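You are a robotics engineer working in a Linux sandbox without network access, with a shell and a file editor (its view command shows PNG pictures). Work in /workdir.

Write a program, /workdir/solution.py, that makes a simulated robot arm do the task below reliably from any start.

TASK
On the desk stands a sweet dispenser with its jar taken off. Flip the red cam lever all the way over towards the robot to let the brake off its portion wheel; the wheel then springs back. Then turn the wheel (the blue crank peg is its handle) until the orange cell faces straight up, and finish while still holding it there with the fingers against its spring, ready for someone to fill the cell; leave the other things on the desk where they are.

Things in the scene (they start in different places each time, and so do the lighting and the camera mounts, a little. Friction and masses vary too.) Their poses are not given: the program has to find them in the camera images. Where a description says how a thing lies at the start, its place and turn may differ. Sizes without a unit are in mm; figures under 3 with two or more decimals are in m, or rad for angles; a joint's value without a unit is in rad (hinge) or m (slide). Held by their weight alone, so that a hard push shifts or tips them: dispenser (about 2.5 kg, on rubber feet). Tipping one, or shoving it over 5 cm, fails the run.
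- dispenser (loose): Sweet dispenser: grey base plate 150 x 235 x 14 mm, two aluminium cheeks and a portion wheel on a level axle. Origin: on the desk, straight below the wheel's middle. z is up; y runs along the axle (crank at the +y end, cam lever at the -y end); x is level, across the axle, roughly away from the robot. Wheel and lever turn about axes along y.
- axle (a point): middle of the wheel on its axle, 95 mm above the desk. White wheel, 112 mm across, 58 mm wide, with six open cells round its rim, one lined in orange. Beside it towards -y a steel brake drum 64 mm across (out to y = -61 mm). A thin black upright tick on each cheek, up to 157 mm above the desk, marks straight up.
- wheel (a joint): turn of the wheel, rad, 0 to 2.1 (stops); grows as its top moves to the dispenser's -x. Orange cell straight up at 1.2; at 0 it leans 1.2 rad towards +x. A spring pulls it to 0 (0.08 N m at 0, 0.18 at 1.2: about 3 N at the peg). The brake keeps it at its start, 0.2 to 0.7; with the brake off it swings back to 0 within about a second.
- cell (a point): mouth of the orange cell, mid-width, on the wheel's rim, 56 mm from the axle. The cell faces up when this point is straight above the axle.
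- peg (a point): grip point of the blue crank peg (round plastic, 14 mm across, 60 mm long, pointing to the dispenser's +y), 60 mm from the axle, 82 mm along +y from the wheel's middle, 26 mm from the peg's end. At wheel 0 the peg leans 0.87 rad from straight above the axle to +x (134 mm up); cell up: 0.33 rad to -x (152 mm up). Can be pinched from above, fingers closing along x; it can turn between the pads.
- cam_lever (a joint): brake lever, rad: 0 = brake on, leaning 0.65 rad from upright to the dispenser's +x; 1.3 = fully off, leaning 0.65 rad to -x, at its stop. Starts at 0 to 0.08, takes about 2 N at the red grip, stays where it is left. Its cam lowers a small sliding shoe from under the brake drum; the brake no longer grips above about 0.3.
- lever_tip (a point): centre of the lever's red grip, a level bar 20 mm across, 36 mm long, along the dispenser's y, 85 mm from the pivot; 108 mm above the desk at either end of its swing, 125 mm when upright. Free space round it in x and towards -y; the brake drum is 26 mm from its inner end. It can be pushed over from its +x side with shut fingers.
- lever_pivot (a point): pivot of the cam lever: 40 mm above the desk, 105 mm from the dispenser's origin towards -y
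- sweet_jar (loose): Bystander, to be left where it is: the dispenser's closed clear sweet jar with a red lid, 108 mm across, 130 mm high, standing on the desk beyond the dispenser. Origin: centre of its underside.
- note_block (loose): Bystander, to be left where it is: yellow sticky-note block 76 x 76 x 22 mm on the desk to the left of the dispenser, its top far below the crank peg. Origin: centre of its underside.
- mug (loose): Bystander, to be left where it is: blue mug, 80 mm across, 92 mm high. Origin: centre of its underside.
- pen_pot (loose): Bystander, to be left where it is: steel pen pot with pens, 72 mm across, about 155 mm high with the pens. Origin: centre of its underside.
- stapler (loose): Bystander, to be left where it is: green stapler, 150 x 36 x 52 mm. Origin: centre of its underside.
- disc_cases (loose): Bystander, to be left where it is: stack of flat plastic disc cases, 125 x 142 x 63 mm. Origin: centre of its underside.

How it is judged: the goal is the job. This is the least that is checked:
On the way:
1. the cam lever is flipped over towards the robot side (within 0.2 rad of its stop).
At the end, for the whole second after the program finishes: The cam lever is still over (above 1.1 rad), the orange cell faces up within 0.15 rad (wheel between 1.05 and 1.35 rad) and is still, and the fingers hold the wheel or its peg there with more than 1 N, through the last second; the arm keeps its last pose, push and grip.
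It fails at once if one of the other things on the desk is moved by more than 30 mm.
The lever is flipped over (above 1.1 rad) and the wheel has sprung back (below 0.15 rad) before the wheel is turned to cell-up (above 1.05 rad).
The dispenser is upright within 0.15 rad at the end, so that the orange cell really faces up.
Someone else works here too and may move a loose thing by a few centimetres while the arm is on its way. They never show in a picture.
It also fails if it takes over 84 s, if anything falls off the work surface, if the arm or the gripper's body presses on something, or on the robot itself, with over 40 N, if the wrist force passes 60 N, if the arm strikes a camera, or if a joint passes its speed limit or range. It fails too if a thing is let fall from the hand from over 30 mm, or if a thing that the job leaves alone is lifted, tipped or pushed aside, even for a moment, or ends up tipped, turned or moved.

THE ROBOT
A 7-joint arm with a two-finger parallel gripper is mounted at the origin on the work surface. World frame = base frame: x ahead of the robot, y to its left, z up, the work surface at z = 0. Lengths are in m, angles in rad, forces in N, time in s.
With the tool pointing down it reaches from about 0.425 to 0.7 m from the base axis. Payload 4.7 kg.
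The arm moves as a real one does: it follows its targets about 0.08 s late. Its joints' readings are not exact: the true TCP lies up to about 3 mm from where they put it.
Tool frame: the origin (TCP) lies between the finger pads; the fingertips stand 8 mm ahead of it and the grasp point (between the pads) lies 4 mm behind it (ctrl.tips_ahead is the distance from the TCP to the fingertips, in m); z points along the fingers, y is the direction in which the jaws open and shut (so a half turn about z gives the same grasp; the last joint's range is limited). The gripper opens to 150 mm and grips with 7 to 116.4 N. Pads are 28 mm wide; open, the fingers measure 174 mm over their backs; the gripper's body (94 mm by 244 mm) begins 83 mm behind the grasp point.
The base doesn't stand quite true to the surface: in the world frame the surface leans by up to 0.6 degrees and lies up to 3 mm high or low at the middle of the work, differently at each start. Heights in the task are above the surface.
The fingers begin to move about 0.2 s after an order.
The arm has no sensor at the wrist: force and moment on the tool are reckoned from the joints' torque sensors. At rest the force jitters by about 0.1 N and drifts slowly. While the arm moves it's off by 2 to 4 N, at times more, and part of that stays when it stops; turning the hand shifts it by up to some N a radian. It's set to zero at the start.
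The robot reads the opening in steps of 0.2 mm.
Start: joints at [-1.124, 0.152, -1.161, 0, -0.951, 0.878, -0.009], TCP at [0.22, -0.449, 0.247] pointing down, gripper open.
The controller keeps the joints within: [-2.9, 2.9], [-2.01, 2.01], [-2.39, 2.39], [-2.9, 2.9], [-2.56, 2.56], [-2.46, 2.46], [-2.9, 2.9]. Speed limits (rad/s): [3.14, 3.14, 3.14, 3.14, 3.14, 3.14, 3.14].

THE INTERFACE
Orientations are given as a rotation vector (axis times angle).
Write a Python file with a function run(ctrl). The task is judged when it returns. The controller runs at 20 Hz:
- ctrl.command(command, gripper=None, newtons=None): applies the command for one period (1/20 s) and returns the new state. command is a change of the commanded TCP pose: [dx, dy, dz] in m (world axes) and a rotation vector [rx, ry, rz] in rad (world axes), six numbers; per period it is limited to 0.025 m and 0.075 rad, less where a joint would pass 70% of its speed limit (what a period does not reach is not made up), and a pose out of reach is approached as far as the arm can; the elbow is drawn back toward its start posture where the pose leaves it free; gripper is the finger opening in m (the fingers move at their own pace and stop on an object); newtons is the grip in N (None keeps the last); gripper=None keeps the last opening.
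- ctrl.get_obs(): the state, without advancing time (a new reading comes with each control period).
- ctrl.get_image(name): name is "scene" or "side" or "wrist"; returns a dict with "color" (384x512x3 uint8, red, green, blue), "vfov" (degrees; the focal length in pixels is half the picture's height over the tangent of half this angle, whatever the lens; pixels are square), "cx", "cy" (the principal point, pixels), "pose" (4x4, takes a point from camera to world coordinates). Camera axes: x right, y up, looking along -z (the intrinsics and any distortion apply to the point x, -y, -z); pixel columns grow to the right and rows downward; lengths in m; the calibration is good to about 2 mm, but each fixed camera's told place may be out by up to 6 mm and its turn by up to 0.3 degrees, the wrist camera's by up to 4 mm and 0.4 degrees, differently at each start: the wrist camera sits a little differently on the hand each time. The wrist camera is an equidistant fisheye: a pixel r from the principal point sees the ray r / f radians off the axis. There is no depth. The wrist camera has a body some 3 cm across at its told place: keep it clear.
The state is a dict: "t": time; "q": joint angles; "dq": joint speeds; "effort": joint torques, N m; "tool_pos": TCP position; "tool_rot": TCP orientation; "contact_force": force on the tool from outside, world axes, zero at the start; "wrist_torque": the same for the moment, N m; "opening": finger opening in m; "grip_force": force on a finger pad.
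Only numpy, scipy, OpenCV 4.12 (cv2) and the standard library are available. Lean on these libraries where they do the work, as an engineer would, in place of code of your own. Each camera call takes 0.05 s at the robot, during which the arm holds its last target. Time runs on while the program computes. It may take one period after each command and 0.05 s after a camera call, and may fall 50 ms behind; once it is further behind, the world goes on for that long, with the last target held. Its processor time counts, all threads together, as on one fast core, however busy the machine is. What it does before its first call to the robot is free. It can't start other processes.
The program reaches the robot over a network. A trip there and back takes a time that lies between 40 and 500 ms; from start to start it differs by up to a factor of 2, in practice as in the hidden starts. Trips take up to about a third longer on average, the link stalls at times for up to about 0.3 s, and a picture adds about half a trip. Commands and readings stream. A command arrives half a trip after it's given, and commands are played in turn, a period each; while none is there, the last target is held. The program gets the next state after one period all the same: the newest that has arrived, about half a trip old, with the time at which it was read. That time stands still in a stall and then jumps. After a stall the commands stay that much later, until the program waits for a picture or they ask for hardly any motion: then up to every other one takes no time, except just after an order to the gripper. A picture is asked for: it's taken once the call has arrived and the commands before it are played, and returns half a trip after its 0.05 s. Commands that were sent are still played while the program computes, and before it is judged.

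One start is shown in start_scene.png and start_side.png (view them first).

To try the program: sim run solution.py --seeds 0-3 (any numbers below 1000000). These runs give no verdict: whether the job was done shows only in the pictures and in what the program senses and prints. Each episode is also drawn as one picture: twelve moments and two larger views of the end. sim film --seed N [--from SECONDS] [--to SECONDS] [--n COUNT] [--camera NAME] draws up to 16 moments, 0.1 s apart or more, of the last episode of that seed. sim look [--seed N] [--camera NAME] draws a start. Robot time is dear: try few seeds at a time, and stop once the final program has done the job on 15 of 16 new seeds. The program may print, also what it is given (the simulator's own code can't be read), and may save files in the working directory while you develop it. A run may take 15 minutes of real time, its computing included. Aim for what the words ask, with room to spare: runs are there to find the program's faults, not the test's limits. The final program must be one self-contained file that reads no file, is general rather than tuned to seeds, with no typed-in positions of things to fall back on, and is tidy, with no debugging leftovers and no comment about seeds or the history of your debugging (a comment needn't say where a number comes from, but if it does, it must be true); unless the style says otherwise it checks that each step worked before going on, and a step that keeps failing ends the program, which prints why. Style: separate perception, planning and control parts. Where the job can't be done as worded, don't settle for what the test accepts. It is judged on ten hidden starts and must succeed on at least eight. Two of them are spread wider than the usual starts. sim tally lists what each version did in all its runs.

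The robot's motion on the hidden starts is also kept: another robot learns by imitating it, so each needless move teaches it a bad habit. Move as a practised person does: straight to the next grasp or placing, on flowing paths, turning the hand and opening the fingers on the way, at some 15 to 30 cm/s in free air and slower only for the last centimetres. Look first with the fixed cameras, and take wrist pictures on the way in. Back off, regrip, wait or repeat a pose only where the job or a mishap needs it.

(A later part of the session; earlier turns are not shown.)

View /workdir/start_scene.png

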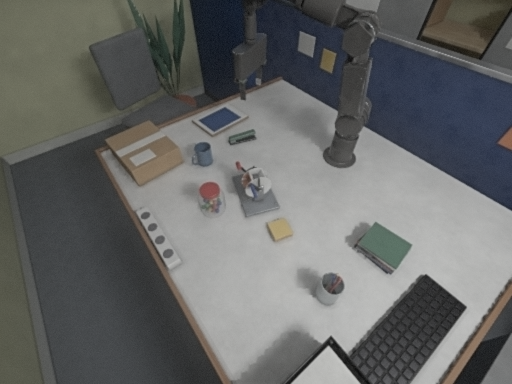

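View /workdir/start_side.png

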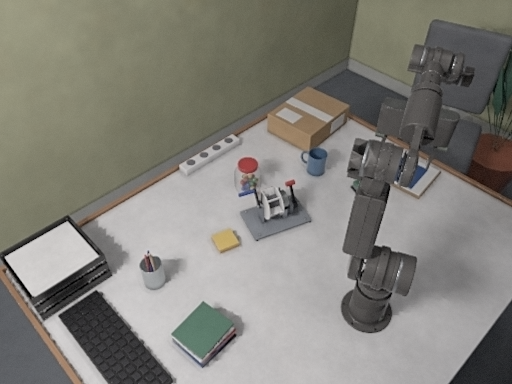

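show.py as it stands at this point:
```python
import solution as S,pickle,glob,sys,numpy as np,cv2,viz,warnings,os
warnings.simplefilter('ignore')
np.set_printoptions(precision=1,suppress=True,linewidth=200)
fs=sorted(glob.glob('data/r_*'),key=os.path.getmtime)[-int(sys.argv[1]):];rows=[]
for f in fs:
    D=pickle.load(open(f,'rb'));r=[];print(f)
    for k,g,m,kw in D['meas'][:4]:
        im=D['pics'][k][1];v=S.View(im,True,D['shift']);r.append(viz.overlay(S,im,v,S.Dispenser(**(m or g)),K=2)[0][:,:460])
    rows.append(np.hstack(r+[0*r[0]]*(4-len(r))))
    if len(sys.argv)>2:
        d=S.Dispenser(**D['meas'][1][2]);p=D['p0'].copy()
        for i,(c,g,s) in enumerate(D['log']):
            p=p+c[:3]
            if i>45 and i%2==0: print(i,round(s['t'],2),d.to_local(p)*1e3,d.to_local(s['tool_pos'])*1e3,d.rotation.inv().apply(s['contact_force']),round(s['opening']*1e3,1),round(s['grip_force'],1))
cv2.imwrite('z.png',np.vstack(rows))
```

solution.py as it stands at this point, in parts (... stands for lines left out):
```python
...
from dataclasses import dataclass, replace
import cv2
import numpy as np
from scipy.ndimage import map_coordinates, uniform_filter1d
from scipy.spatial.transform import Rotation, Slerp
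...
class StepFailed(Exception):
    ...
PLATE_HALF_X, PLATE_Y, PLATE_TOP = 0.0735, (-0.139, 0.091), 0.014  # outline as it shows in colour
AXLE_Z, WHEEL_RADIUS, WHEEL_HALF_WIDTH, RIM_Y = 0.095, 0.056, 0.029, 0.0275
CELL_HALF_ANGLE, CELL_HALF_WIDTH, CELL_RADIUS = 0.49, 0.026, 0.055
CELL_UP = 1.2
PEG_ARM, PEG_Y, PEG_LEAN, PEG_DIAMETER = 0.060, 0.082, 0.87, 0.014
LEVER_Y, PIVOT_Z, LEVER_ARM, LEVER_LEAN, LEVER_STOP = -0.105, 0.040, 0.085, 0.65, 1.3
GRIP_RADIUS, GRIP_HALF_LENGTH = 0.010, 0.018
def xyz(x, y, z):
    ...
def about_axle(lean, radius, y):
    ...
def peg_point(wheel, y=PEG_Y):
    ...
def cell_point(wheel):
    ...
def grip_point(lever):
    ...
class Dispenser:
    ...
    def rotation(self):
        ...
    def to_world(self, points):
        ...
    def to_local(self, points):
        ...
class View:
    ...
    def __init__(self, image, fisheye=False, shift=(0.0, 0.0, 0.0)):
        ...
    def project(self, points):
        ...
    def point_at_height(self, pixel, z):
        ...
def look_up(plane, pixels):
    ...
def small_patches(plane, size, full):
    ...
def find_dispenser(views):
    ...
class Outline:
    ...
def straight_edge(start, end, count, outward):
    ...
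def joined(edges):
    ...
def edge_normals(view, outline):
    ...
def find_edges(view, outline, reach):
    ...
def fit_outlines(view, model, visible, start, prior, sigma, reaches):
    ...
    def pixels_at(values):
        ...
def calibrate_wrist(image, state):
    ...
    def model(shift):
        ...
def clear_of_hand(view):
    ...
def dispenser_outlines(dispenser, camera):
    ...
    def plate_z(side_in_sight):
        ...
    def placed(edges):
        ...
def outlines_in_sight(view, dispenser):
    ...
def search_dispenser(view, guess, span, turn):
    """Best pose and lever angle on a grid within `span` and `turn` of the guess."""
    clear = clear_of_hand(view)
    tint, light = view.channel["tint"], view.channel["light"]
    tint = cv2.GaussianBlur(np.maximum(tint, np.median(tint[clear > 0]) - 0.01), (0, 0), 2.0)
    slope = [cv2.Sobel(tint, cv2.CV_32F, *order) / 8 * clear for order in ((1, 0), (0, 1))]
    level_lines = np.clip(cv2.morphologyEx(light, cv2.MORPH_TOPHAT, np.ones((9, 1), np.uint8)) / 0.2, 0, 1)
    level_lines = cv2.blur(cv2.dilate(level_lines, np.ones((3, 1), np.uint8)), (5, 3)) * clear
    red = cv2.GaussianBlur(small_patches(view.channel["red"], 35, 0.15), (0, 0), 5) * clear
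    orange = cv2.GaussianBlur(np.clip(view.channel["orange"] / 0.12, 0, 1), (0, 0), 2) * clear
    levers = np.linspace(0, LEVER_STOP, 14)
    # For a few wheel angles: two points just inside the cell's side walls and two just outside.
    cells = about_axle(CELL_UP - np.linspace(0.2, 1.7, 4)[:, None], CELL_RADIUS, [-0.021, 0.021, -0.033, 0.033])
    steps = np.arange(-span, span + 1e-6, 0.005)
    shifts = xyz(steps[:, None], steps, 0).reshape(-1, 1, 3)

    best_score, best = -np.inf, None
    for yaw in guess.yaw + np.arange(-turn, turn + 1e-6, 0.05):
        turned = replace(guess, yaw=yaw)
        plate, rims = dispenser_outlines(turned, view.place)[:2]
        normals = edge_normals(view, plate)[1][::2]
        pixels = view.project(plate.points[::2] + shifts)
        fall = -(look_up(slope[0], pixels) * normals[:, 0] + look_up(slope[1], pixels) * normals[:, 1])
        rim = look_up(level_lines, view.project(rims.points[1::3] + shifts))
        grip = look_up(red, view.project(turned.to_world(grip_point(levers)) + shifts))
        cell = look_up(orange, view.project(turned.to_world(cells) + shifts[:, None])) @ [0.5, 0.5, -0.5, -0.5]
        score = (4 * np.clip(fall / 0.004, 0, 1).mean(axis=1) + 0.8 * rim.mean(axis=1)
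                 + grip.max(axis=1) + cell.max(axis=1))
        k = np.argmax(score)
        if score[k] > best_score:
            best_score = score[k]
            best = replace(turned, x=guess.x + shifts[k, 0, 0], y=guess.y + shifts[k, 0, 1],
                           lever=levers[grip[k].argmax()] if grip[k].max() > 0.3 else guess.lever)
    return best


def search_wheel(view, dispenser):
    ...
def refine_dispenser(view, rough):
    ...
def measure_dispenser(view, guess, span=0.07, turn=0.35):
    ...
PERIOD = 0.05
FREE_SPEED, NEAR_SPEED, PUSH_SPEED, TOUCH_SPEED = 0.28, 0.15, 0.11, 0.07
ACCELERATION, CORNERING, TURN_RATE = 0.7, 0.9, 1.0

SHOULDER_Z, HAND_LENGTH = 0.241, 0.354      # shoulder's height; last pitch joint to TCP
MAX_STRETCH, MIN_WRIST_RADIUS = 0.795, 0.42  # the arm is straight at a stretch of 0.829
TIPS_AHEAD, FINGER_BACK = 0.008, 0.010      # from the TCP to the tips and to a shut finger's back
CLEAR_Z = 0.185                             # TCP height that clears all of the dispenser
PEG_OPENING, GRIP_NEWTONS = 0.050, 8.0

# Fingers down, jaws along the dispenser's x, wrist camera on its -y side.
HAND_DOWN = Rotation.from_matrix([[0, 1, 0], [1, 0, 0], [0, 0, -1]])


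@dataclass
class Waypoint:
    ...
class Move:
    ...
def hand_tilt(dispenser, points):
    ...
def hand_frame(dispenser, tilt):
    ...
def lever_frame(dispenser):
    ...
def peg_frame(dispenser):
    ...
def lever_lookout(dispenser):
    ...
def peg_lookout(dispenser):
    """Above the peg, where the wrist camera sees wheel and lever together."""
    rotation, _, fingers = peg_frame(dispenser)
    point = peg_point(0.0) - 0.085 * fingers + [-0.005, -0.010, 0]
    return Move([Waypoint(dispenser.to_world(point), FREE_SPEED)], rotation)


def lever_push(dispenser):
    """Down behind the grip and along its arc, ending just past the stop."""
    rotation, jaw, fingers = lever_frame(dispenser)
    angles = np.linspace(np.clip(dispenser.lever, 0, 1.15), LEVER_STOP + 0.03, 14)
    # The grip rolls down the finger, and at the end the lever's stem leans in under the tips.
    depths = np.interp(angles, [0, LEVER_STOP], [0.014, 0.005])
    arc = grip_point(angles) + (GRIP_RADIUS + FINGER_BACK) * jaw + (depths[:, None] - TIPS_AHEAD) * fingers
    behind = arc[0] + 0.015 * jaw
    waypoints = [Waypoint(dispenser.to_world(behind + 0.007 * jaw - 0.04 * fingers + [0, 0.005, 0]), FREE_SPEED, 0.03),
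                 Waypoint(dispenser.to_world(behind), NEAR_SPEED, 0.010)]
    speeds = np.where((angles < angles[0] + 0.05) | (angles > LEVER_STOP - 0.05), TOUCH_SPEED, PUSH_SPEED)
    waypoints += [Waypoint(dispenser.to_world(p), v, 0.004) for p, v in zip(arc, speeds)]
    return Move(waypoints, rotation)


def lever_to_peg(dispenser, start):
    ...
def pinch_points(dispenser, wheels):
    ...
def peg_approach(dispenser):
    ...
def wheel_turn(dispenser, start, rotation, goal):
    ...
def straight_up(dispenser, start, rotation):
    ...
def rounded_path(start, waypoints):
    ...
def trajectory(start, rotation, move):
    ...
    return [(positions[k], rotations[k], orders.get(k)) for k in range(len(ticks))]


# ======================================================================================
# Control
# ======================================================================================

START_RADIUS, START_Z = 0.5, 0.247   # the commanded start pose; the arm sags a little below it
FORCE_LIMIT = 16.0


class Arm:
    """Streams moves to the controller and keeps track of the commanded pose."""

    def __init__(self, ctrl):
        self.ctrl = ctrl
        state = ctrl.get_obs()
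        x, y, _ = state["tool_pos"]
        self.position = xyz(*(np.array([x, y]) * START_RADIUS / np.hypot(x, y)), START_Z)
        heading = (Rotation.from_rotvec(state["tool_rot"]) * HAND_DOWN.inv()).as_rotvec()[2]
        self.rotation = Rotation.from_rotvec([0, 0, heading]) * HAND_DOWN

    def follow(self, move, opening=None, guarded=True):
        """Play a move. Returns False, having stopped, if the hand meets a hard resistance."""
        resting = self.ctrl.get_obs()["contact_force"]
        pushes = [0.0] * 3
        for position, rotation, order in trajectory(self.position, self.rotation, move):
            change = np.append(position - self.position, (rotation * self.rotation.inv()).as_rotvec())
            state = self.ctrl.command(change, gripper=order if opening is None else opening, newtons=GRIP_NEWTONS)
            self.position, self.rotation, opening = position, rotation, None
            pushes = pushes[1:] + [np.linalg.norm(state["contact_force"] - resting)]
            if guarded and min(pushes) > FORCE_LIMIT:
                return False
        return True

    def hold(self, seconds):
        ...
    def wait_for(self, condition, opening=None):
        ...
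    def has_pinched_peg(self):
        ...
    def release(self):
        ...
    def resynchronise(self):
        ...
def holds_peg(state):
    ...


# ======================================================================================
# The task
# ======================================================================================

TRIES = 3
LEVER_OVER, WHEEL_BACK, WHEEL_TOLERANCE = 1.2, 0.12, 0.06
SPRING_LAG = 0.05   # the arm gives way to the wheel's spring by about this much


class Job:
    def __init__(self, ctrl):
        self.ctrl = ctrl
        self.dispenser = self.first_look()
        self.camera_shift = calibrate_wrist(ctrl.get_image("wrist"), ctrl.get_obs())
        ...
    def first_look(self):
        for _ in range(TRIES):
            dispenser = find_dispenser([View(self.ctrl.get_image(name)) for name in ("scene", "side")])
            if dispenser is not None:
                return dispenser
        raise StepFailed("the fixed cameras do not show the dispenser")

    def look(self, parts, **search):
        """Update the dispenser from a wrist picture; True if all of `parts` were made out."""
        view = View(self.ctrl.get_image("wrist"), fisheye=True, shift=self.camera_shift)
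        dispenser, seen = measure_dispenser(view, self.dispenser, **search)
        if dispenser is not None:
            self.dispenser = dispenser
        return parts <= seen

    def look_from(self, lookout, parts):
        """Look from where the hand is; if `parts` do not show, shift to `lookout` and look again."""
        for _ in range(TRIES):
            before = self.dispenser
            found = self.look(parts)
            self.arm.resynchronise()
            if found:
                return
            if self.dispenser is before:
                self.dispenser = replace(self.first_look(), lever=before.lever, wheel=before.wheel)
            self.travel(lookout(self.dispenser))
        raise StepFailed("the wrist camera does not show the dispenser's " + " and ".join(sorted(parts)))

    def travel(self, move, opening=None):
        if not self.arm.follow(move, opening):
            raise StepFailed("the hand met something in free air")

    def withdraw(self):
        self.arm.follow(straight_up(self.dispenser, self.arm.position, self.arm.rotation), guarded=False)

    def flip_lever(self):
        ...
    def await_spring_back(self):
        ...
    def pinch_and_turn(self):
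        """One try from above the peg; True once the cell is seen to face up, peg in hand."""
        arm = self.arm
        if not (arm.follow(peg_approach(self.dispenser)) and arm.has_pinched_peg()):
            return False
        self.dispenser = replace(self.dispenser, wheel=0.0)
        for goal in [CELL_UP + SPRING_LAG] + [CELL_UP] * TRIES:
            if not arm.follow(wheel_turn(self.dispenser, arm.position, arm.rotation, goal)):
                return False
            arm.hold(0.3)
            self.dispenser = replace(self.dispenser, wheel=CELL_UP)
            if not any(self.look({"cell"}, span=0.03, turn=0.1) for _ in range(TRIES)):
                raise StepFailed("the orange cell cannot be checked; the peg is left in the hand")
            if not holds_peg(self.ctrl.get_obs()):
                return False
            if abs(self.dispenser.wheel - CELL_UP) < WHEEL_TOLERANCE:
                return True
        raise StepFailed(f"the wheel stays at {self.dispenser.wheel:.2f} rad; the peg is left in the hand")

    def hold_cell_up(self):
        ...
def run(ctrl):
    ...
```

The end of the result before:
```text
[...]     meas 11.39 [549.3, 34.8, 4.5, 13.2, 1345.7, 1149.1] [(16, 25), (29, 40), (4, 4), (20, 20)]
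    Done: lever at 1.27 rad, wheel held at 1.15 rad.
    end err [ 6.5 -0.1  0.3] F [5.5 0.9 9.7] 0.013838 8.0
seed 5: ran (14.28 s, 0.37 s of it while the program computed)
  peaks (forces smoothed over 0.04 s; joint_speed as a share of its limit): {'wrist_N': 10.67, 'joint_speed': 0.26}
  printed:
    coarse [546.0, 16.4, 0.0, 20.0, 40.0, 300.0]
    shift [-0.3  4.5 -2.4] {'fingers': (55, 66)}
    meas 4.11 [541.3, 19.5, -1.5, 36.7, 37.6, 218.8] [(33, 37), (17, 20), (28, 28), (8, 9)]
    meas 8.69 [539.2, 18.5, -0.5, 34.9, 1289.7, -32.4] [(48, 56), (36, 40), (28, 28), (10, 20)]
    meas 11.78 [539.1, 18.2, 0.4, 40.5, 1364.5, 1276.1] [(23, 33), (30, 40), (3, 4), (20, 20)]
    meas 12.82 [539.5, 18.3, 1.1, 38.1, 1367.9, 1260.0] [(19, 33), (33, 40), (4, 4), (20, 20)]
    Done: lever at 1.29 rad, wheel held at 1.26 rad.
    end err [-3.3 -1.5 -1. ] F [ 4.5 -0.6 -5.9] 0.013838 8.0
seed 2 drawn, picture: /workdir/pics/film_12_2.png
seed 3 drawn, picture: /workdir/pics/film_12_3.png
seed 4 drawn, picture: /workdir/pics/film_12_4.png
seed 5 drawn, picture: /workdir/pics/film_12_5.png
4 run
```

```bash
cd /workdir; cat > an.py <<'E'
import solution as S,pickle,glob,sys,numpy as np,os
from scipy.spatial.transform import Rotation as R
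np.set_printoptions(precision=1,suppress=True,linewidth=200)
for f in sorted(glob.glob('data/r_*'),key=os.path.getmtime)[-int(sys.argv[1]):]:
    D=pickle.load(open(f,'rb'));s0=D['pics'][2][2];print(f,'start',s0['tool_pos']*1e3,D['p0']*1e3,s0['q']*1e3)
    C=np.cumsum([l[0][:3] for l in D['log']],0)+D['p0']
    for n,im,s,k in D['pics'][3:]:
        k2=min(k+2,len(C)-1)
        print('   ',k,(s['tool_pos']-C[k-1])*1e3,(D['log'][k2][2]['tool_pos']-C[k-1])*1e3)
E
python3 an.py 6; python3 show.py 4 v | awk '/data/{n++} n==1||n==3' | awk '$1>130||/data/'
```

View /workdir/z.png

```text
data/r_17611_539_-30.pkl start [ 220.8 -444.2  238.2] [ 222.6 -447.7  247. ] [-1122.7   158.4 -1170.8     4.5  -956.2   873.6    -9.3]
    45 [-2.9  1.1 -1.4] [-2.3  0.7 -0.7]
    135 [-4.1  1.7 -0.7] [-3.  -0.4 -0.6]
    208 [-1.2 -2.   1.6] [-1.2 -2.   1.6]
    221 [-0.6 -2.4  1.7] [-0.6 -2.4  1.7]
data/r_17611_649_149.pkl start [ 217.6 -445.5  238. ] [ 219.4 -449.3  247. ] [-1129.7   158.5 -1171.      4.5  -956.3   874.     -9.3]
    65 [-2.4  6.8 -1.4] [-0.6  1.2 -0.8]
    143 [-0.9  0.6 -0.3] [ 0.2  0.4 -0.5]
    214 [2.9 0.9 3.2] [2.9 0.9 3.2]
    214 [2.9 0.9 3.2] [2.9 0.9 3.2]
    229 [3.  0.9 3. ] [3.4 1.  3.2]
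    229 [3.  0.9 3. ] [3.4 1.  3.2]
    229 [3.  0.9 3. ] [3.4 1.  3.2]
data/r_17750_551_35.pkl start [ 217.6 -445.5  238. ] [ 219.4 -449.3  247. ] [-1129.7   158.6 -1171.      4.4  -956.3   873.9    -9.4]
    53 [-0.2  4.5 -1.3] [ 0.5  1.3 -0.6]
    133 [ 0.1  1.  -0.7] [ 0.6  0.2 -0.5]
    183 [ 6.5 -0.1  0.3] [ 6.5 -0.1  0.4]
data/r_17750_495_-5.pkl start [ 222.6 -443.3  238.4] [ 224.4 -446.8  247. ] [-1118.7   158.3 -1170.6     4.4  -956.1   873.9    -9.3]
    51 [-4.9 -0.2 -0.8] [-4.3 -0.7 -0.6]
    131 [-5.5  0.2 -0.6] [-4.9 -1.1 -0.6]
    184 [ 0.4 -0.8 -0.9] [ 0.9 -0.7 -0.7]
data/r_17752_546_16.pkl start [ 221.4 -445.1  242.8] [ 222.7 -447.7  247. ] [-1122.4   158.3 -1160.6     4.4  -956.3   880.3    -9.3]
    52 [-2.1  2.  -0.2] [-2.4 -0.4 -0.4]
    133 [-3.2 -0.  -0.7] [-2.8 -0.2 -0.5]
    184 [-2.4 -1.4 -1.5] [-2.4 -1.4 -1.5]
    196 [-3.5 -1.5 -1.2] [-5.9 -1.5 -2.5]
data/r_17753_559_40.pkl start [ 221.8 -443.7  238.6] [ 223.6 -447.2  247. ] [-1120.5   158.  -1170.4     4.4  -956.1   873.9    -9.3]
    53 [-4.5  0.6 -1.4] [-3.6 -0.  -0.6]
    133 [-4.9  1.  -0.8] [-3.8 -1.1 -0.5]
    184 [-1.8 -2.2 -2.7] [-1.8 -2.2 -2.7]
    196 [-6.4 -1.9 -4. ] [-6.4 -1.9 -4. ]
    208 [-10.1  -1.8  -5. ] [-10.1  -1.8  -5. ]
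    219 [-8.3 -1.8 -4.8] [-8.5 -1.8 -4.8]
data/r_17750_551_35.pkl
132 8.03 [ 40.9  72.4 218.7] [ 31.6  57.8 214.5] [1.9 1.8 2.4] 49.9 0.0
134 8.63 [ 41.1  72.7 217.1] [ 41.5  72.7 218.2] [1.4 1.  2.5] 49.9 0.0
136 8.74 [ 41.7  73.9 210.4] [ 41.6  72.6 218.2] [1.3 1.  2.1] 49.9 0.0
138 8.84 [ 43.   76.4 196.7] [ 41.7  72.6 218.1] [1.1 0.1 2.4] 49.9 0.0
140 8.94 [ 44.8  79.9 176.6] [ 42.3  72.7 217.8] [0.6 0.1 4.8] 49.9 0.0
142 9.04 [ 45.8  81.9 156. ] [ 43.6  73.  209.7] [0.8 0.1 6.7] 49.9 0.0
144 9.13 [ 45.9  82.  141. ] [ 44.8  73.9 193.9] [1.8 1.4 6. ] 49.9 0.0
146 9.24 [ 45.9  82.  131.7] [ 46.4  76.  170.6] [2.  0.  3.7] 49.9 0.0
148 9.34 [ 45.9  82.  126.8] [ 46.2  77.6 151.4] [1.2 0.5 3.6] 49.9 0.0
150 9.44 [ 45.9  82.  125.7] [ 46.7  78.6 138.4] [2.6 0.5 5.5] 49.9 0.0
152 9.54 [ 45.9  82.  125.7] [ 46.7  79.6 130.7] [0.9 0.8 3.5] 49.7 0.0
154 9.64 [ 45.9  82.  125.7] [ 46.7  80.7 126.9] [4.  0.8 4.1] 34.8 0.0
156 9.74 [ 45.9  82.  125.7] [ 46.8  81.5 126.1] [ 0.5 -0.5  4.8] 13.7 6.9
158 9.83 [ 44.8  82.  126.9] [ 47.   81.4 126. ] [2.6 0.5 4.5] 13.8 8.0
160 9.94 [ 40.4  82.  131.9] [ 47.   81.4 126. ] [2.2 0.6 5.8] 13.8 8.0
162 10.04 [ 32.5  82.  138.9] [ 47.   81.5 125.9] [2.1 0.4 6.6] 13.8 8.0
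164 10.14 [ 23.1  82.  144.6] [ 47.1  81.5 125.8] [2.4 0.5 8. ] 13.8 8.0
166 10.24 [ 12.9  82.  148.8] [ 44.7  81.4 128.9] [ 8.   2.8 -2. ] 13.8 8.0
168 10.34 [  2.2  82.  151. ] [ 36.1  81.5 137.8] [6.8 0.4 2.4] 13.8 8.0
170 10.43 [ -8.8  82.  151.4] [ 27.5  81.6 144. ] [6.6 0.5 3.6] 13.8 8.0
172 10.54 [-17.9  82.  150. ] [ 17.6  81.6 149.1] [7.8 0.5 4.3] 13.8 8.0
174 10.64 [-21.8  82.  149.1] [  9.2  81.7 151.8] [ 8.2 -0.1  6.1] 13.8 8.0
176 10.74 [-22.3  82.  149. ] [  0.7  81.7 153.1] [ 7.1  0.5 10.2] 13.8 8.0
178 10.84 [-22.3  82.  149. ] [ -8.2  81.8 151.7] [ 5.9  0.3 10.6] 13.8 8.0
180 10.94 [-22.3  82.  149. ] [-15.   81.8 149.7] [4.9 1.1 7.5] 13.8 8.0
182 11.04 [-22.3  82.  149. ] [-15.7  81.8 149.3] [6.4 0.4 9.2] 13.8 8.0
data/r_17752_546_16.pkl
132 8.29 [ 42.8  73.  217.8] [ 31.3  57.1 213.2] [ 1.5  1.6 -0.6] 49.9 0.0
134 8.93 [ 42.9  73.3 216.2] [ 39.9  73.  217.3] [ 0.6 -1.6  0.1] 49.9 0.0
136 9.03 [ 43.3  74.4 209.4] [ 40.   72.6 217.3] [ 0.3 -1.2  0.1] 49.9 0.0
138 9.12 [ 44.1  76.8 195.7] [ 40.1  72.3 217.3] [1.1 0.  0.5] 49.9 0.0
140 9.22 [ 45.2  80.1 175.6] [ 40.4  72.3 217.2] [ 1.2 -0.2  0.9] 49.9 0.0
142 9.32 [ 45.8  81.9 155.1] [ 42.2  72.4 213.8] [ 0.4 -2.5  4.5] 49.9 0.0
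144 9.42 [ 45.9  82.  140.4] [ 42.9  73.2 199.3] [ 1.1 -0.5  2.7] 49.9 0.0
146 9.52 [ 45.9  82.  131.2] [ 43.7  75.8 179. ] [ 1.4 -1.6  1.8] 49.9 0.0
148 9.62 [ 45.9  82.  126.7] [ 43.4  78.9 157.8] [2.6 0.8 0.8] 49.9 0.0
150 9.72 [ 45.9  82.  125.7] [ 43.3  78.7 141.1] [ 1.7 -0.5  0.1] 49.9 0.0
152 9.82 [ 45.9  82.  125.7] [ 43.5  79.3 131.7] [ 1.2  0.1 -0.1] 49.9 0.0
154 9.92 [ 45.9  82.  125.7] [ 43.4  80.  127.1] [ 2.6 -1.2  0.2] 43.9 0.0
156 10.02 [ 45.9  82.  125.7] [ 43.5  80.4 125.9] [ 2.6 -1.8  0.3] 24.3 0.0
158 10.11 [ 45.6  82.  126. ] [ 46.5  80.7 126. ] [ 4.7  0.3 -0.9] 13.8 8.0
160 10.22 [ 43.1  82.  128.9] [ 46.5  80.8 126. ] [ 4.  -1.4 -0.7] 13.8 8.0
162 10.32 [ 36.7  82.  135.4] [ 46.5  80.7 126. ] [ 4.4 -1.6 -0.7] 13.8 8.0
164 10.42 [ 27.9  82.  141.9] [ 46.5  80.8 125.9] [ 5.1 -1.6  1.9] 13.8 8.0
166 10.51 [ 18.1  82.  146.9] [ 46.3  80.8 126.1] [8.  0.3 0.3] 13.8 8.0
168 10.62 [  7.6  82.  150.1] [ 41.9  80.7 131.4] [ 7.8 -1.2  0. ] 13.8 8.0
170 10.72 [ -3.3  82.  151.4] [ 33.8  80.7 139. ] [ 9.9 -2.5  1.1] 13.8 8.0
172 10.82 [-13.9  82.  150.8] [ 23.   80.6 145.9] [9.5 0.8 5.8] 13.8 8.0
174 10.92 [-20.6  82.  149.4] [ 13.9  80.6 149.8] [ 9.4 -0.4  7.6] 13.8 8.0
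176 11.03 [-22.2  82.  149. ] [  2.1  80.6 152. ] [ 9.1 -0.4  7.8] 13.8 8.0
178 11.12 [-22.3  82.  149. ] [-10.   80.7 150.7] [ 6.5 -0.8  3.9] 13.8 8.0
180 11.22 [-22.3  82.  149. ] [-18.8  80.7 148.9] [ 7.5 -0.4  5.1] 13.8 8.0
182 11.32 [-22.3  82.  149. ] [-24.   80.8 147.4] [ 6.5 -1.2  3.8] 13.8 8.0
184 11.87 [-22.   82.  149.1] [-24.7  80.7 147.4] [ 7.8 -0.  -3.1] 13.8 8.0
186 11.97 [-19.6  82.  149.8] [-24.7  80.7 147.4] [ 7.9  0.  -3. ] 13.8 8.0
188 12.07 [-18.1  82.  150.2] [-24.7  80.7 147.4] [ 7.9 -0.1 -3.2] 13.8 8.0
190 12.18 [-18.   82.  150.2] [-24.7  80.7 147.4] [ 7.9 -0.1 -3.2] 13.8 8.0
192 12.27 [-18.   82.  150.2] [-24.6  80.7 147.4] [ 6.1 -0.6 -1.1] 13.8 8.0
194 12.37 [-18.   82.  150.2] [-24.   80.7 147.7] [ 5.1 -0.7 -3. ] 13.8 8.0
```

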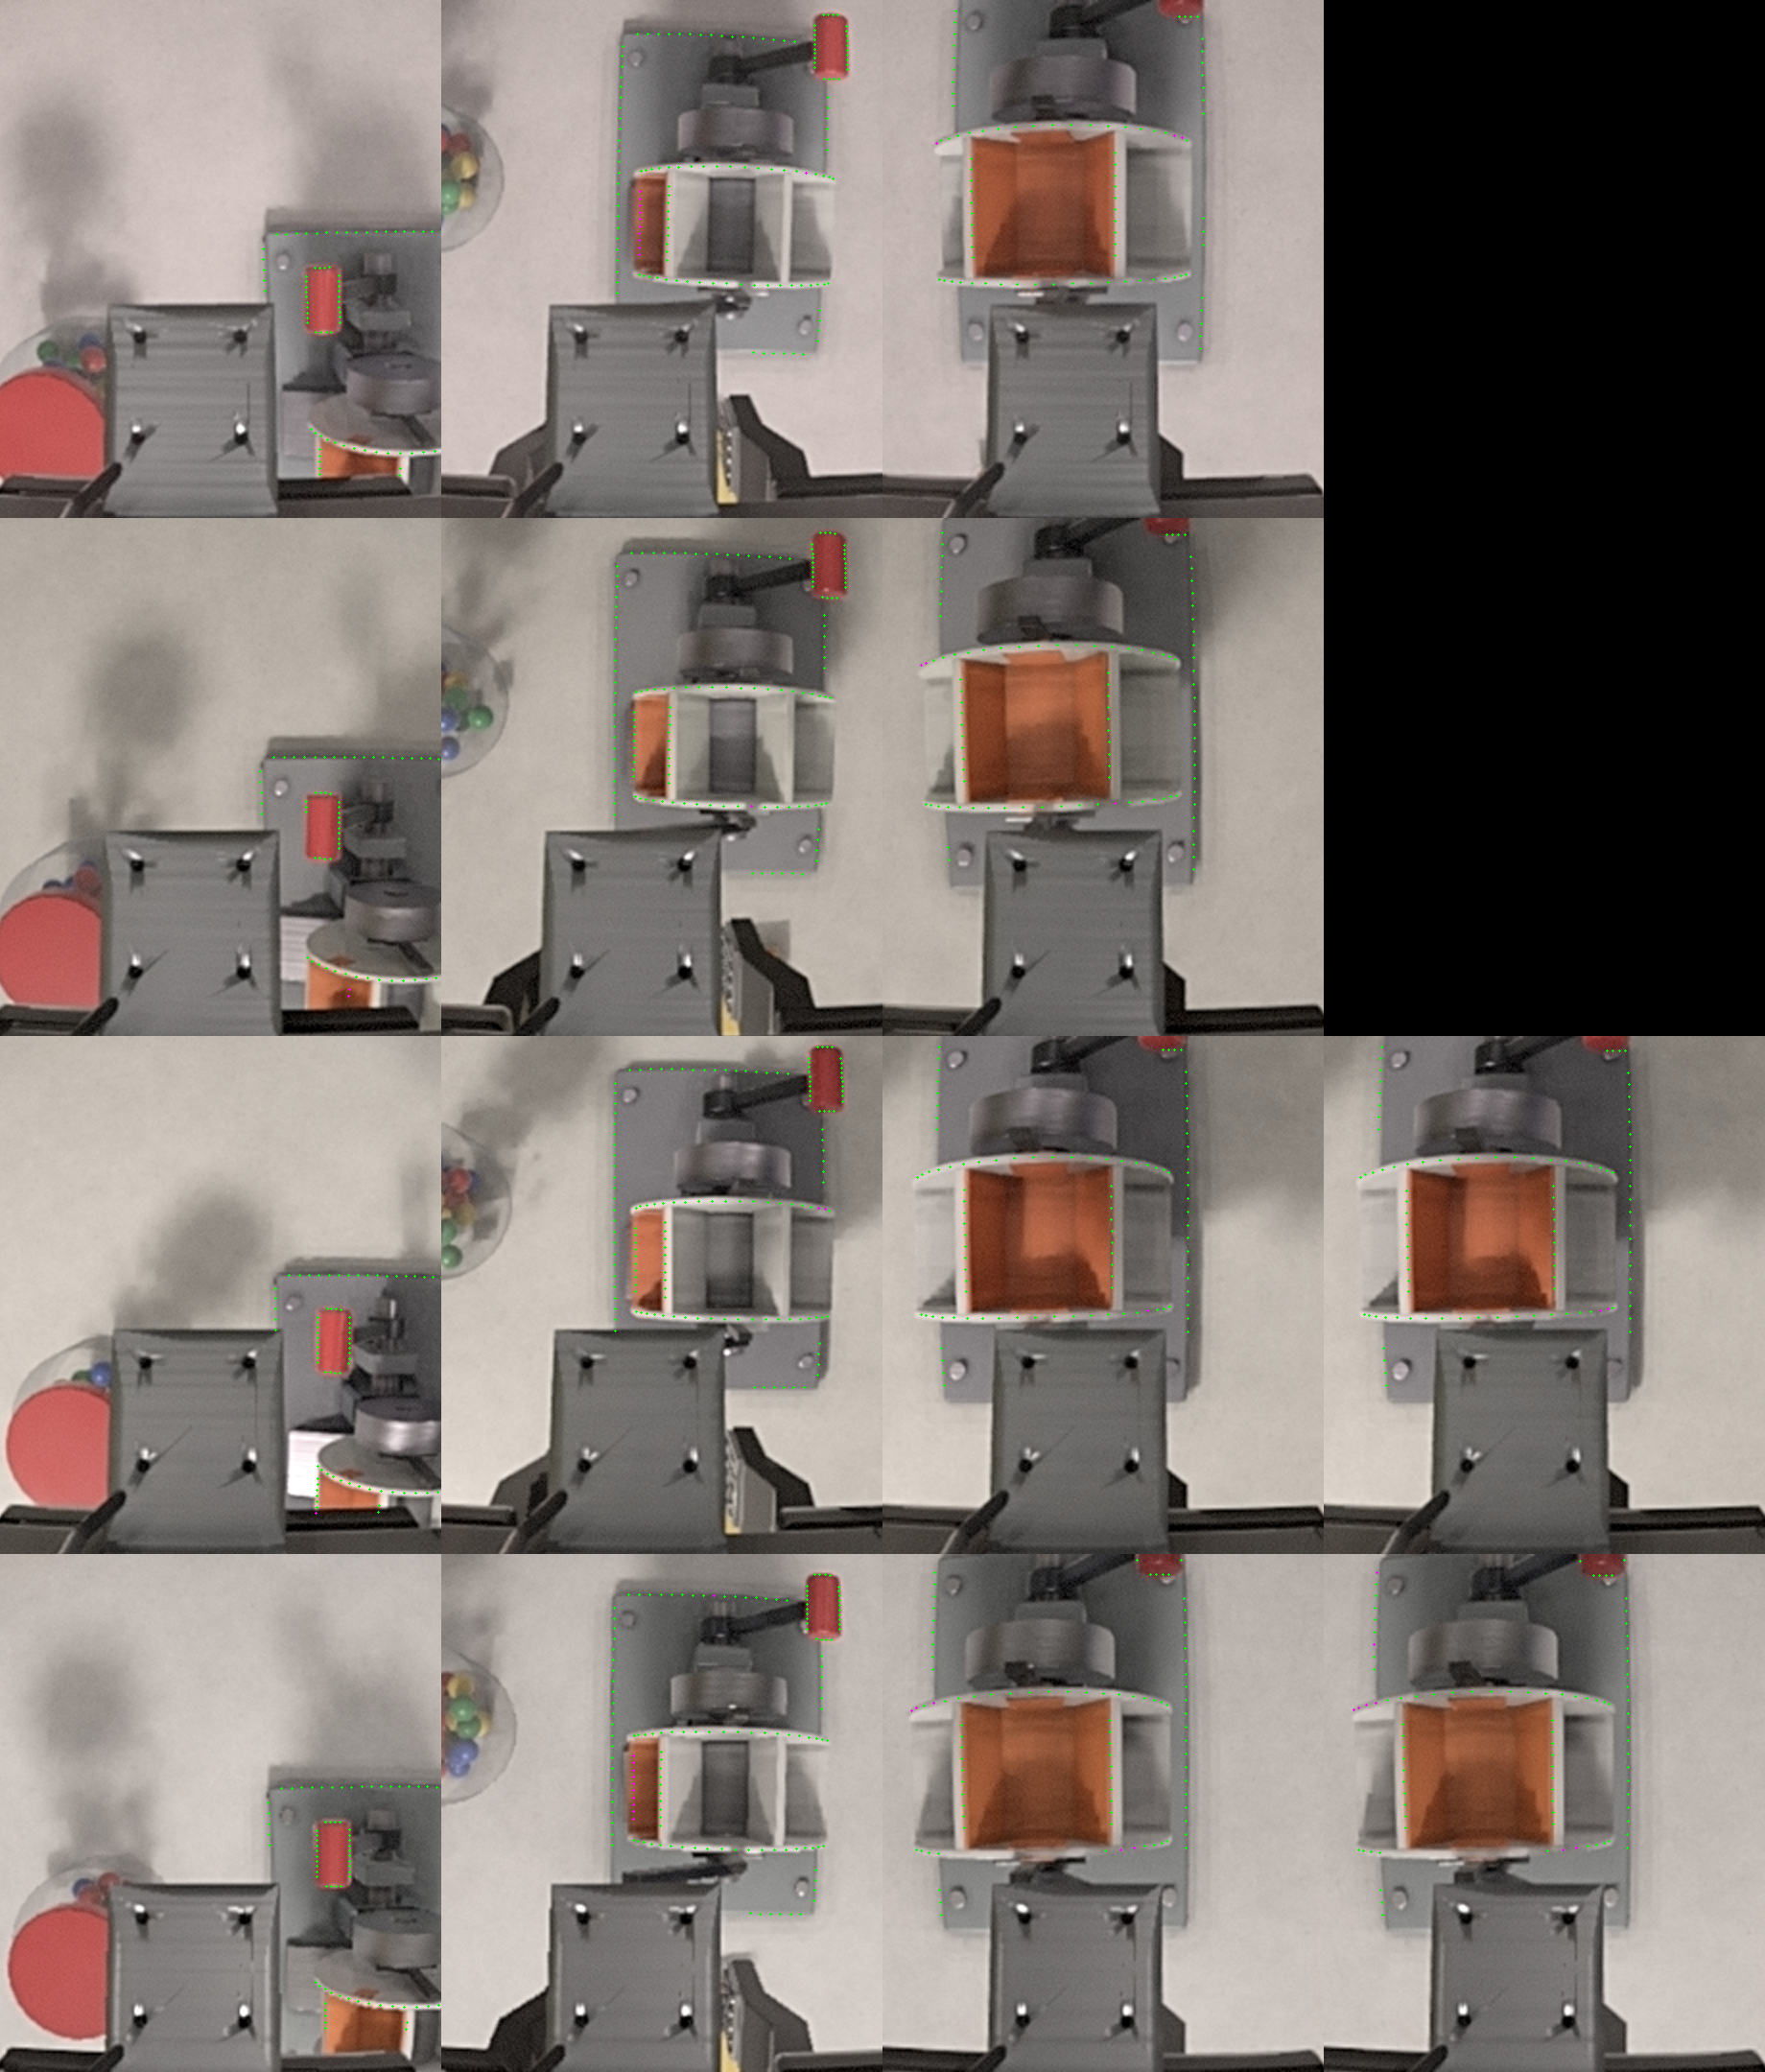

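```bash
cd /workdir; python3 - <<'E'
s=open('solution.py').read()
s=s.replace("START_RADIUS, START_Z = 0.5, 0.247   # the commanded start pose; the arm sags a little below it","START_TCP = (0.22, -0.449, 0.247)   # the robot's commanded start; its readings sag a little from it")
s=s.replace('''        x, y, _ = state["tool_pos"]
        self.position = xyz(*(np.array([x, y]) * START_RADIUS / np.hypot(x, y)), START_Z)
''','''        self.position = np.array(START_TCP)
''')
s=s.replace("LEVER_STOP + 0.03, 14)","LEVER_STOP, 14)").replace("    behind = arc[0] + 0.015 * jaw\n","    arc[-1] -= PRESS_HOME * jaw\n    behind = arc[0] + 0.015 * jaw\n")
s=s.replace("ending just past the stop","then lightly against the stop")
s=s.replace("PEG_OPENING, GRIP_NEWTONS","PRESS_HOME = 0.006                          # aim past the lever's stop, taken up by the arm's give\nPEG_OPENING, GRIP_NEWTONS",1)
s=s.replace("= 1.2, 0.12, 0.06\nSPRING_LAG = 0.05   # the arm gives way to the wheel's spring by about this much\n","= 1.2, 0.15, 0.07\nSPRING_LAG = 0.06   # rad of the wheel by which the arm gives way to the spring\nPLAY = 0.10         # rad of the wheel lost to the arm's friction when it reverses\n")
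s=s.replace('''        for goal in [CELL_UP + SPRING_LAG] + [CELL_UP] * TRIES:
''','''        goal, direction = CELL_UP + SPRING_LAG, 1
        for _ in range(TRIES + 1):
''').replace('''            if abs(self.dispenser.wheel - CELL_UP) < WHEEL_TOLERANCE:
                return True
''','''            error = CELL_UP - self.dispenser.wheel
            if abs(error) < WHEEL_TOLERANCE:
                return True
            reverses, direction = error * direction < 0, np.sign(error)
            goal = CELL_UP + reverses * direction * PLAY
''')
open('solution.py','w').write(s)
E
cat > an2.py <<'E'
import solution as S,pickle,glob,sys,numpy as np,os
np.set_printoptions(precision=1,suppress=True,linewidth=220)
for f in sorted(glob.glob('data/r_*'),key=os.path.getmtime)[-int(sys.argv[1]):]:
    D=pickle.load(open(f,'rb'));d=S.Dispenser(**D['meas'][1][2]);a,b=[D['pics'][m[0]][3] for m in D['meas'][:2]]
    L=D['log'][a:b];X=np.array([d.to_local(l[2]['tool_pos']) for l in L])*1e3;F=np.array([d.rotation.inv().apply(l[2]['contact_force']) for l in L]);G=np.array([l[2]['grip_force'] for l in L]);F-=F[0]
    k=np.argmin(X[:,0]+10*(X[:,2]>114));print(f,'lever',round(d.lever,3),'end',X[k],'G',G[k-8:k+5],'Fmax',np.linalg.norm(F,axis=1).max().round(1),'ymin',X[X[:,2]<135,1].min().round(1))
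E
python3 an2.py 6; cat solution.py rec.py > dev.py; sim run dev.py --seeds 6-11; python3 an2.py 6
```

```text
data/r_17611_539_-30.pkl lever 1.301 end [ -32.6 -108.8  111.2] G [0.9 1.5 1.7 1.7 1.7 1.7 1.7 1.7 1.8 0.4 0.  0.  0. ] Fmax 10.8 ymin -109.9
data/r_17611_649_149.pkl lever 1.283 end [ -31.7 -105.8  113.9] G [0.9 0.8 0.9 0.7 0.6 0.6 0.9 0.8 1.  1.  1.  0.9 0.8] Fmax 8.2 ymin -116.7
data/r_17750_551_35.pkl lever 1.271 end [ -29.8 -105.2  113.8] G [0.6 0.7 0.9 1.1 1.  1.1 1.4 1.9 0.7 0.  0.  0.  0. ] Fmax 8.7 ymin -111.5
data/r_17750_495_-5.pkl lever 1.293 end [ -30.4 -104.9  110.8] G [2.1 1.1 2.1 3.2 1.6 2.6 4.4 1.2 1.8 1.6 0.  0.  0. ] Fmax 11.7 ymin -111.5
data/r_17752_546_16.pkl lever 1.29 end [ -30.4 -105.5  112.3] G [2.3 2.3 2.3 2.3 2.3 2.3 2.3 2.6 2.1 0.  0.  0.  0. ] Fmax 9.9 ymin -106.9
data/r_17753_559_40.pkl lever 1.275 end [ -27.8 -106.3  113.6] G [2.3 2.2 2.3 2.3 2.3 2.3 2.3 2.4 3.  2.2 0.  0.  0. ] Fmax 12.5 ymin -113.7
seed 6: ran (12.43 s, 0.32 s of it while the program computed)
  peaks (forces smoothed over 0.04 s; joint_speed as a share of its limit): {'wrist_N': 9.72, 'joint_speed': 0.32}
  printed:
    coarse [530.4, 74.1, 0.0, -320.0, 40.0, 700.0]
    shift [-0.6  0.4  1.3] {'fingers': (54, 66)}
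    meas 3.58 [522.0, 77.3, 4.2, -257.5, 74.7, 636.7] [(30, 37), (17, 20), (28, 28), (4, 4)]
    meas 8.04 [521.7, 77.7, 3.5, -288.3, 1279.6, -69.0] [(51, 54), (37, 39), (28, 28), (10, 20)]
    meas 11.0 [522.4, 77.7, 4.8, -287.2, 1326.6, 1250.8] [(21, 29), (27, 40), (4, 4), (20, 20)]
    Done: lever at 1.28 rad, wheel held at 1.25 rad.
    end err [ 0.2 -0.2 -0.7] F [ 4.5 -1.4  4.1] 0.013838 8.0
seed 7: ran (13.81 s, 0.3 s of it while the program computed)
  peaks (forces smoothed over 0.04 s; joint_speed as a share of its limit): {'wrist_N': 9.28, 'joint_speed': 0.26}
  printed:
    coarse [516.3, 27.8, 0.0, -20.0, 40.0, 500.0]
    shift [0.9 0.7 0.8] {'fingers': (54, 66)}
    meas 4.32 [511.9, 24.8, 0.6, 61.1, 94.5, 358.5] [(32, 36), (19, 20), (28, 28), (7, 7)]
    meas 8.94 [509.8, 24.7, -0.9, 46.6, 1287.8, -26.5] [(46, 55), (30, 40), (28, 28), (10, 20)]
    meas 12.32 [511.4, 24.5, 1.9, 53.4, 1384.4, 1242.7] [(24, 35), (29, 40), (3, 4), (20, 20)]
    Done: lever at 1.29 rad, wheel held at 1.24 rad.
    end err [ 0.9  0.1 -0.5] F [ 5.4 -1.5  4.9] 0.013838 8.0
seed 8: ran (13.52 s, 0.31 s of it while the program computed)
  peaks (forces smoothed over 0.04 s; joint_speed as a share of its limit): {'wrist_N': 11.8, 'joint_speed': 0.24}
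  printed:
    coarse [469.9, 185.9, 0.0, 700.0, 40.0, 300.0]
    shift [ 1.7  0.3 -1.1] {'fingers': (57, 66)}
    meas 4.58 [471.3, 201.4, 1.3, 612.0, 39.5, 300.0] [(24, 37), (13, 14), (24, 24), (0, 0)]
    meas 9.07 [469.6, 200.1, 0.4, 595.1, 1262.3, -71.3] [(52, 56), (37, 40), (28, 28), (10, 20)]
    meas 12.07 [471.0, 200.6, 2.0, 598.0, 1347.6, 1186.9] [(24, 34), (30, 40), (4, 4), (20, 20)]
    Done: lever at 1.26 rad, wheel held at 1.19 rad.
    end err [ 4.   2.4 -0.2] F [4.3 1.5 8. ] 0.013838 8.0
seed 9: ran (13.19 s, 0.32 s of it while the program computed)
  peaks (forces smoothed over 0.04 s; joint_speed as a share of its limit): {'wrist_N': 9.39, 'joint_speed': 0.29}
  printed:
    coarse [578.9, -30.3, 0.0, 460.0, 40.0, 500.0]
    shift [-1.2  1.6 -0.5] {'fingers': (62, 66)}
    meas 4.14 [584.3, -39.7, 1.6, 470.2, 70.4, 516.1] [(33, 39), (20, 20), (28, 28), (12, 12)]
    meas 8.68 [580.9, -41.2, 1.9, 457.6, 1289.4, -37.8] [(57, 58), (39, 40), (28, 28), (10, 20)]
    meas 11.73 [580.2, -41.0, 1.9, 450.9, 1318.8, 1228.3] [(33, 35), (38, 40), (4, 4), (20, 20)]
    Done: lever at 1.29 rad, wheel held at 1.23 rad.
    end err [ 0.3  0.6 -1.3] F [ 4.3  0.5 -4. ] 0.013838 8.0
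seed 10: ran (12.32 s, 0.31 s of it while the program computed)
  peaks (forces smoothed over 0.04 s; joint_speed as a share of its limit): {'wrist_N': 9.72, 'joint_speed': 0.33}
  printed:
    coarse [521.0, -64.8, 0.0, -320.0, 40.0, 400.0]
    shift [ 3.  -0.3 -3.3] {'fingers': (59, 66)}
    meas 3.38 [521.2, -71.1, 2.3, -302.8, 38.6, 431.2] [(33, 38), (18, 18), (24, 24), (2, 2)]
    meas 7.92 [521.1, -70.8, 2.5, -316.5, 1309.4, -13.0] [(43, 54), (36, 40), (28, 28), (20, 20)]
    meas 10.88 [520.9, -70.4, 3.6, -315.2, 1302.0, 1185.4] [(25, 34), (30, 40), (6, 6), (20, 20)]
    Done: lever at 1.31 rad, wheel held at 1.19 rad.
    end err [ 3.6 -1.4  1.7] F [ 4.  -0.6  8.1] 0.013838 8.0
seed 11: ran (13.8 s, 0.31 s of it while the program computed)
  peaks (forces smoothed over 0.04 s; joint_speed as a share of its limit): {'wrist_N': 10.72, 'joint_speed': 0.27}
  printed:
    coarse [558.2, 83.4, 0.0, -40.0, 40.0, 300.0]
    shift [-1.1 -1.3 -3.4] {'fingers': (65, 66)}
    meas 4.48 [554.9, 82.9, 1.3, -2.4, 98.5, 281.7] [(29, 37), (18, 20), (21, 28), (7, 7)]
    meas 9.07 [553.5, 83.9, -0.1, -19.9, 1276.4, -7.6] [(43, 55), (33, 40), (28, 28), (20, 20)]
    meas 12.32 [553.5, 83.7, -0.7, -12.4, 1288.2, 1157.7] [(12, 20), (30, 40), (3, 6), (20, 20)]
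    Done: lever at 1.28 rad, wheel held at 1.16 rad.
    end err [ 4.5 -0.6  0. ] F [ 3.9 -2.   8.9] 0.013838 8.0
seed 6 drawn, picture: /workdir/pics/film_18_6.png
seed 7 drawn, picture: /workdir/pics/film_18_7.png
seed 8 drawn, picture: /workdir/pics/film_18_8.png
seed 9 drawn, picture: /workdir/pics/film_18_9.png
seed 10 drawn, picture: /workdir/pics/film_18_10.png
seed 11 drawn, picture: /workdir/pics/film_18_11.png
6 run
data/r_17825_530_74.pkl lever 1.28 end [ -29.6 -106.4  113.6] G [2.6 3.  3.1 3.1 3.1 3.1 3.1 3.5 2.8 1.1 0.  0.  0. ] Fmax 11.5 ymin -108.5
data/r_17826_516_27.pkl lever 1.288 end [ -29.4 -105.2  113.3] G [5.  3.4 3.1 3.1 3.1 3.  3.  3.  3.1 2.8 1.3 0.  0. ] Fmax 9.8 ymin -105.7
data/r_17826_469_185.pkl lever 1.262 end [ -27.4 -104.   113.6] G [3.  2.6 2.3 2.6 2.5 2.3 2.4 2.6 2.9 2.3 0.1 0.  0. ] Fmax 10.7 ymin -110.7
data/r_17827_578_-30.pkl lever 1.289 end [ -29.6 -105.7  113.4] G [0.5 2.7 3.4 3.5 3.5 3.7 3.9 3.9 2.1 0.  0.  0.  0. ] Fmax 12.0 ymin -110.4
data/r_17835_520_-64.pkl lever 1.309 end [ -31.5 -105.8  112.3] G [2.6 2.7 2.5 2.5 2.5 2.5 2.5 2.5 2.6 2.2 0.  0.  0. ] Fmax 8.9 ymin -110.8
data/r_17837_558_83.pkl lever 1.276 end [ -29.7 -106.5  113.7] G [1.4 0.6 1.5 1.4 2.2 2.4 2.5 2.5 2.5 2.5 2.5 2.4 0.9] Fmax 8.4 ymin -111.6
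```

```bash
cd /workdir; python3 - <<'E'
s=open('solution.py').read()
s=s.replace("FORCE_LIMIT = 16.0","FORCE_LIMIT = 20.0                  # N, over three readings in a row")
s=s.replace("        pushes = [0.0] * 3\n","        pushes, read_at = [0.0] * 3, None\n").replace('''            pushes = pushes[1:] + [np.linalg.norm(state["contact_force"] - resting)]
''','''            if state["t"] != read_at:
                pushes, read_at = pushes[1:] + [np.linalg.norm(state["contact_force"] - resting)], state["t"]
''')
s=s.replace("= 1.2, 0.15, 0.07","= 1.2, 0.10, 0.07")
a=s.index("    def look_from");b=s.index("    def travel")
s=s[:a]+'''    def look_from(self, lookout, parts):
        """Look from where the hand is. If `parts` do not show, the dispenser has been moved:
        find it from higher up if need be, then look again from its new `lookout`."""
        for _ in range(TRIES):
            seen = self.look()
            self.arm.resynchronise()
            if parts <= seen:
                return
            if not seen:
                self.travel(overview(self.dispenser))
                self.look(span=0.1)
            self.travel(lookout(self.dispenser))
        raise StepFailed("the wrist camera does not show the dispenser's " + " and ".join(sorted(parts)))

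'''+s[b:]
s=s.replace('''    def look(self, parts, **search):
        """Update the dispenser from a wrist picture; True if all of `parts` were made out."""''','''    def look(self, **search):
        """Update the dispenser from a wrist picture; returns the parts that were made out."""''').replace("        return parts <= seen\n","        return seen\n")
s=s.replace('any(self.look({"cell"}, span=0.03, turn=0.1) for','any("cell" in self.look(span=0.03, turn=0.1) for')
s=s.replace('''def lever_push(dispenser):''','''def overview(dispenser):
    """High over the wheel, where the wrist camera sees the dispenser and the desk round it."""
    point = np.array([0.0, 0.07, 0.29])
    rotation = hand_frame(dispenser, hand_tilt(dispenser, [point]))[0]
    return Move([Waypoint(dispenser.to_world(point), FREE_SPEED)], rotation)


def lever_push(dispenser):''')
open('solution.py','w').write(s)
E
cat > stress.py <<'E'
import solution as S,pickle,glob,sys,numpy as np,os,time
np.set_printoptions(precision=1,suppress=True,linewidth=200)
rng=np.random.default_rng(0);n=bad=0
def trial(tag,v,ref,g0):
    global n,bad
    for _ in range(4):
        a=rng.uniform(0,7);r=rng.uniform(.02,.055);g=S.replace(g0,x=ref.x+r*np.cos(a),y=ref.y+r*np.sin(a),yaw=ref.yaw+rng.uniform(-.3,.3))
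        m,seen=S.measure_dispenser(v,g);n+=1
        if m is None or np.hypot(m.x-ref.x,m.y-ref.y)>.005 or abs(m.yaw-ref.yaw)>.05 or abs(m.lever-ref.lever)>.12:
            bad+=1;print(tag,seen,m and (np.array(list(vars(m).values()))-list(vars(ref).values()))*1e3)
for f in sorted(glob.glob('data/r_*'),key=os.path.getmtime):
    D=pickle.load(open(f,'rb'))
    for j,(k,g,m,kw) in enumerate(D['meas'][:2]):
        if m: trial((f,j),S.View(D['pics'][k][1],True,D['shift']),S.Dispenser(**m),S.Dispenser(**g))
for f in glob.glob('data/v_*'):
    d=pickle.load(open(f,'rb'));g=S.find_dispenser([S.View(d['scene']),S.View(d['side'])]);sh=S.calibrate_wrist(d['wrist'],d['obs'])
    V=[S.View(im,True,sh) for im,s in d['pics']];ref=S.measure_dispenser(V[4],g)[0]
    for j,v in enumerate(V): trial((f,j),v,ref,g)
print(n,bad)
E
OMP_NUM_THREADS=1 python3 stress.py
```

```text
('data/v_535_-26.pkl', 0) {'grip', 'plate'} [ 11.2  -6.   -0.7  19.5 192.3  14.7]
('data/v_656_154.pkl', 0) set() None
('data/v_656_154.pkl', 0) set() None
('data/v_656_154.pkl', 0) set() None
144 4
```

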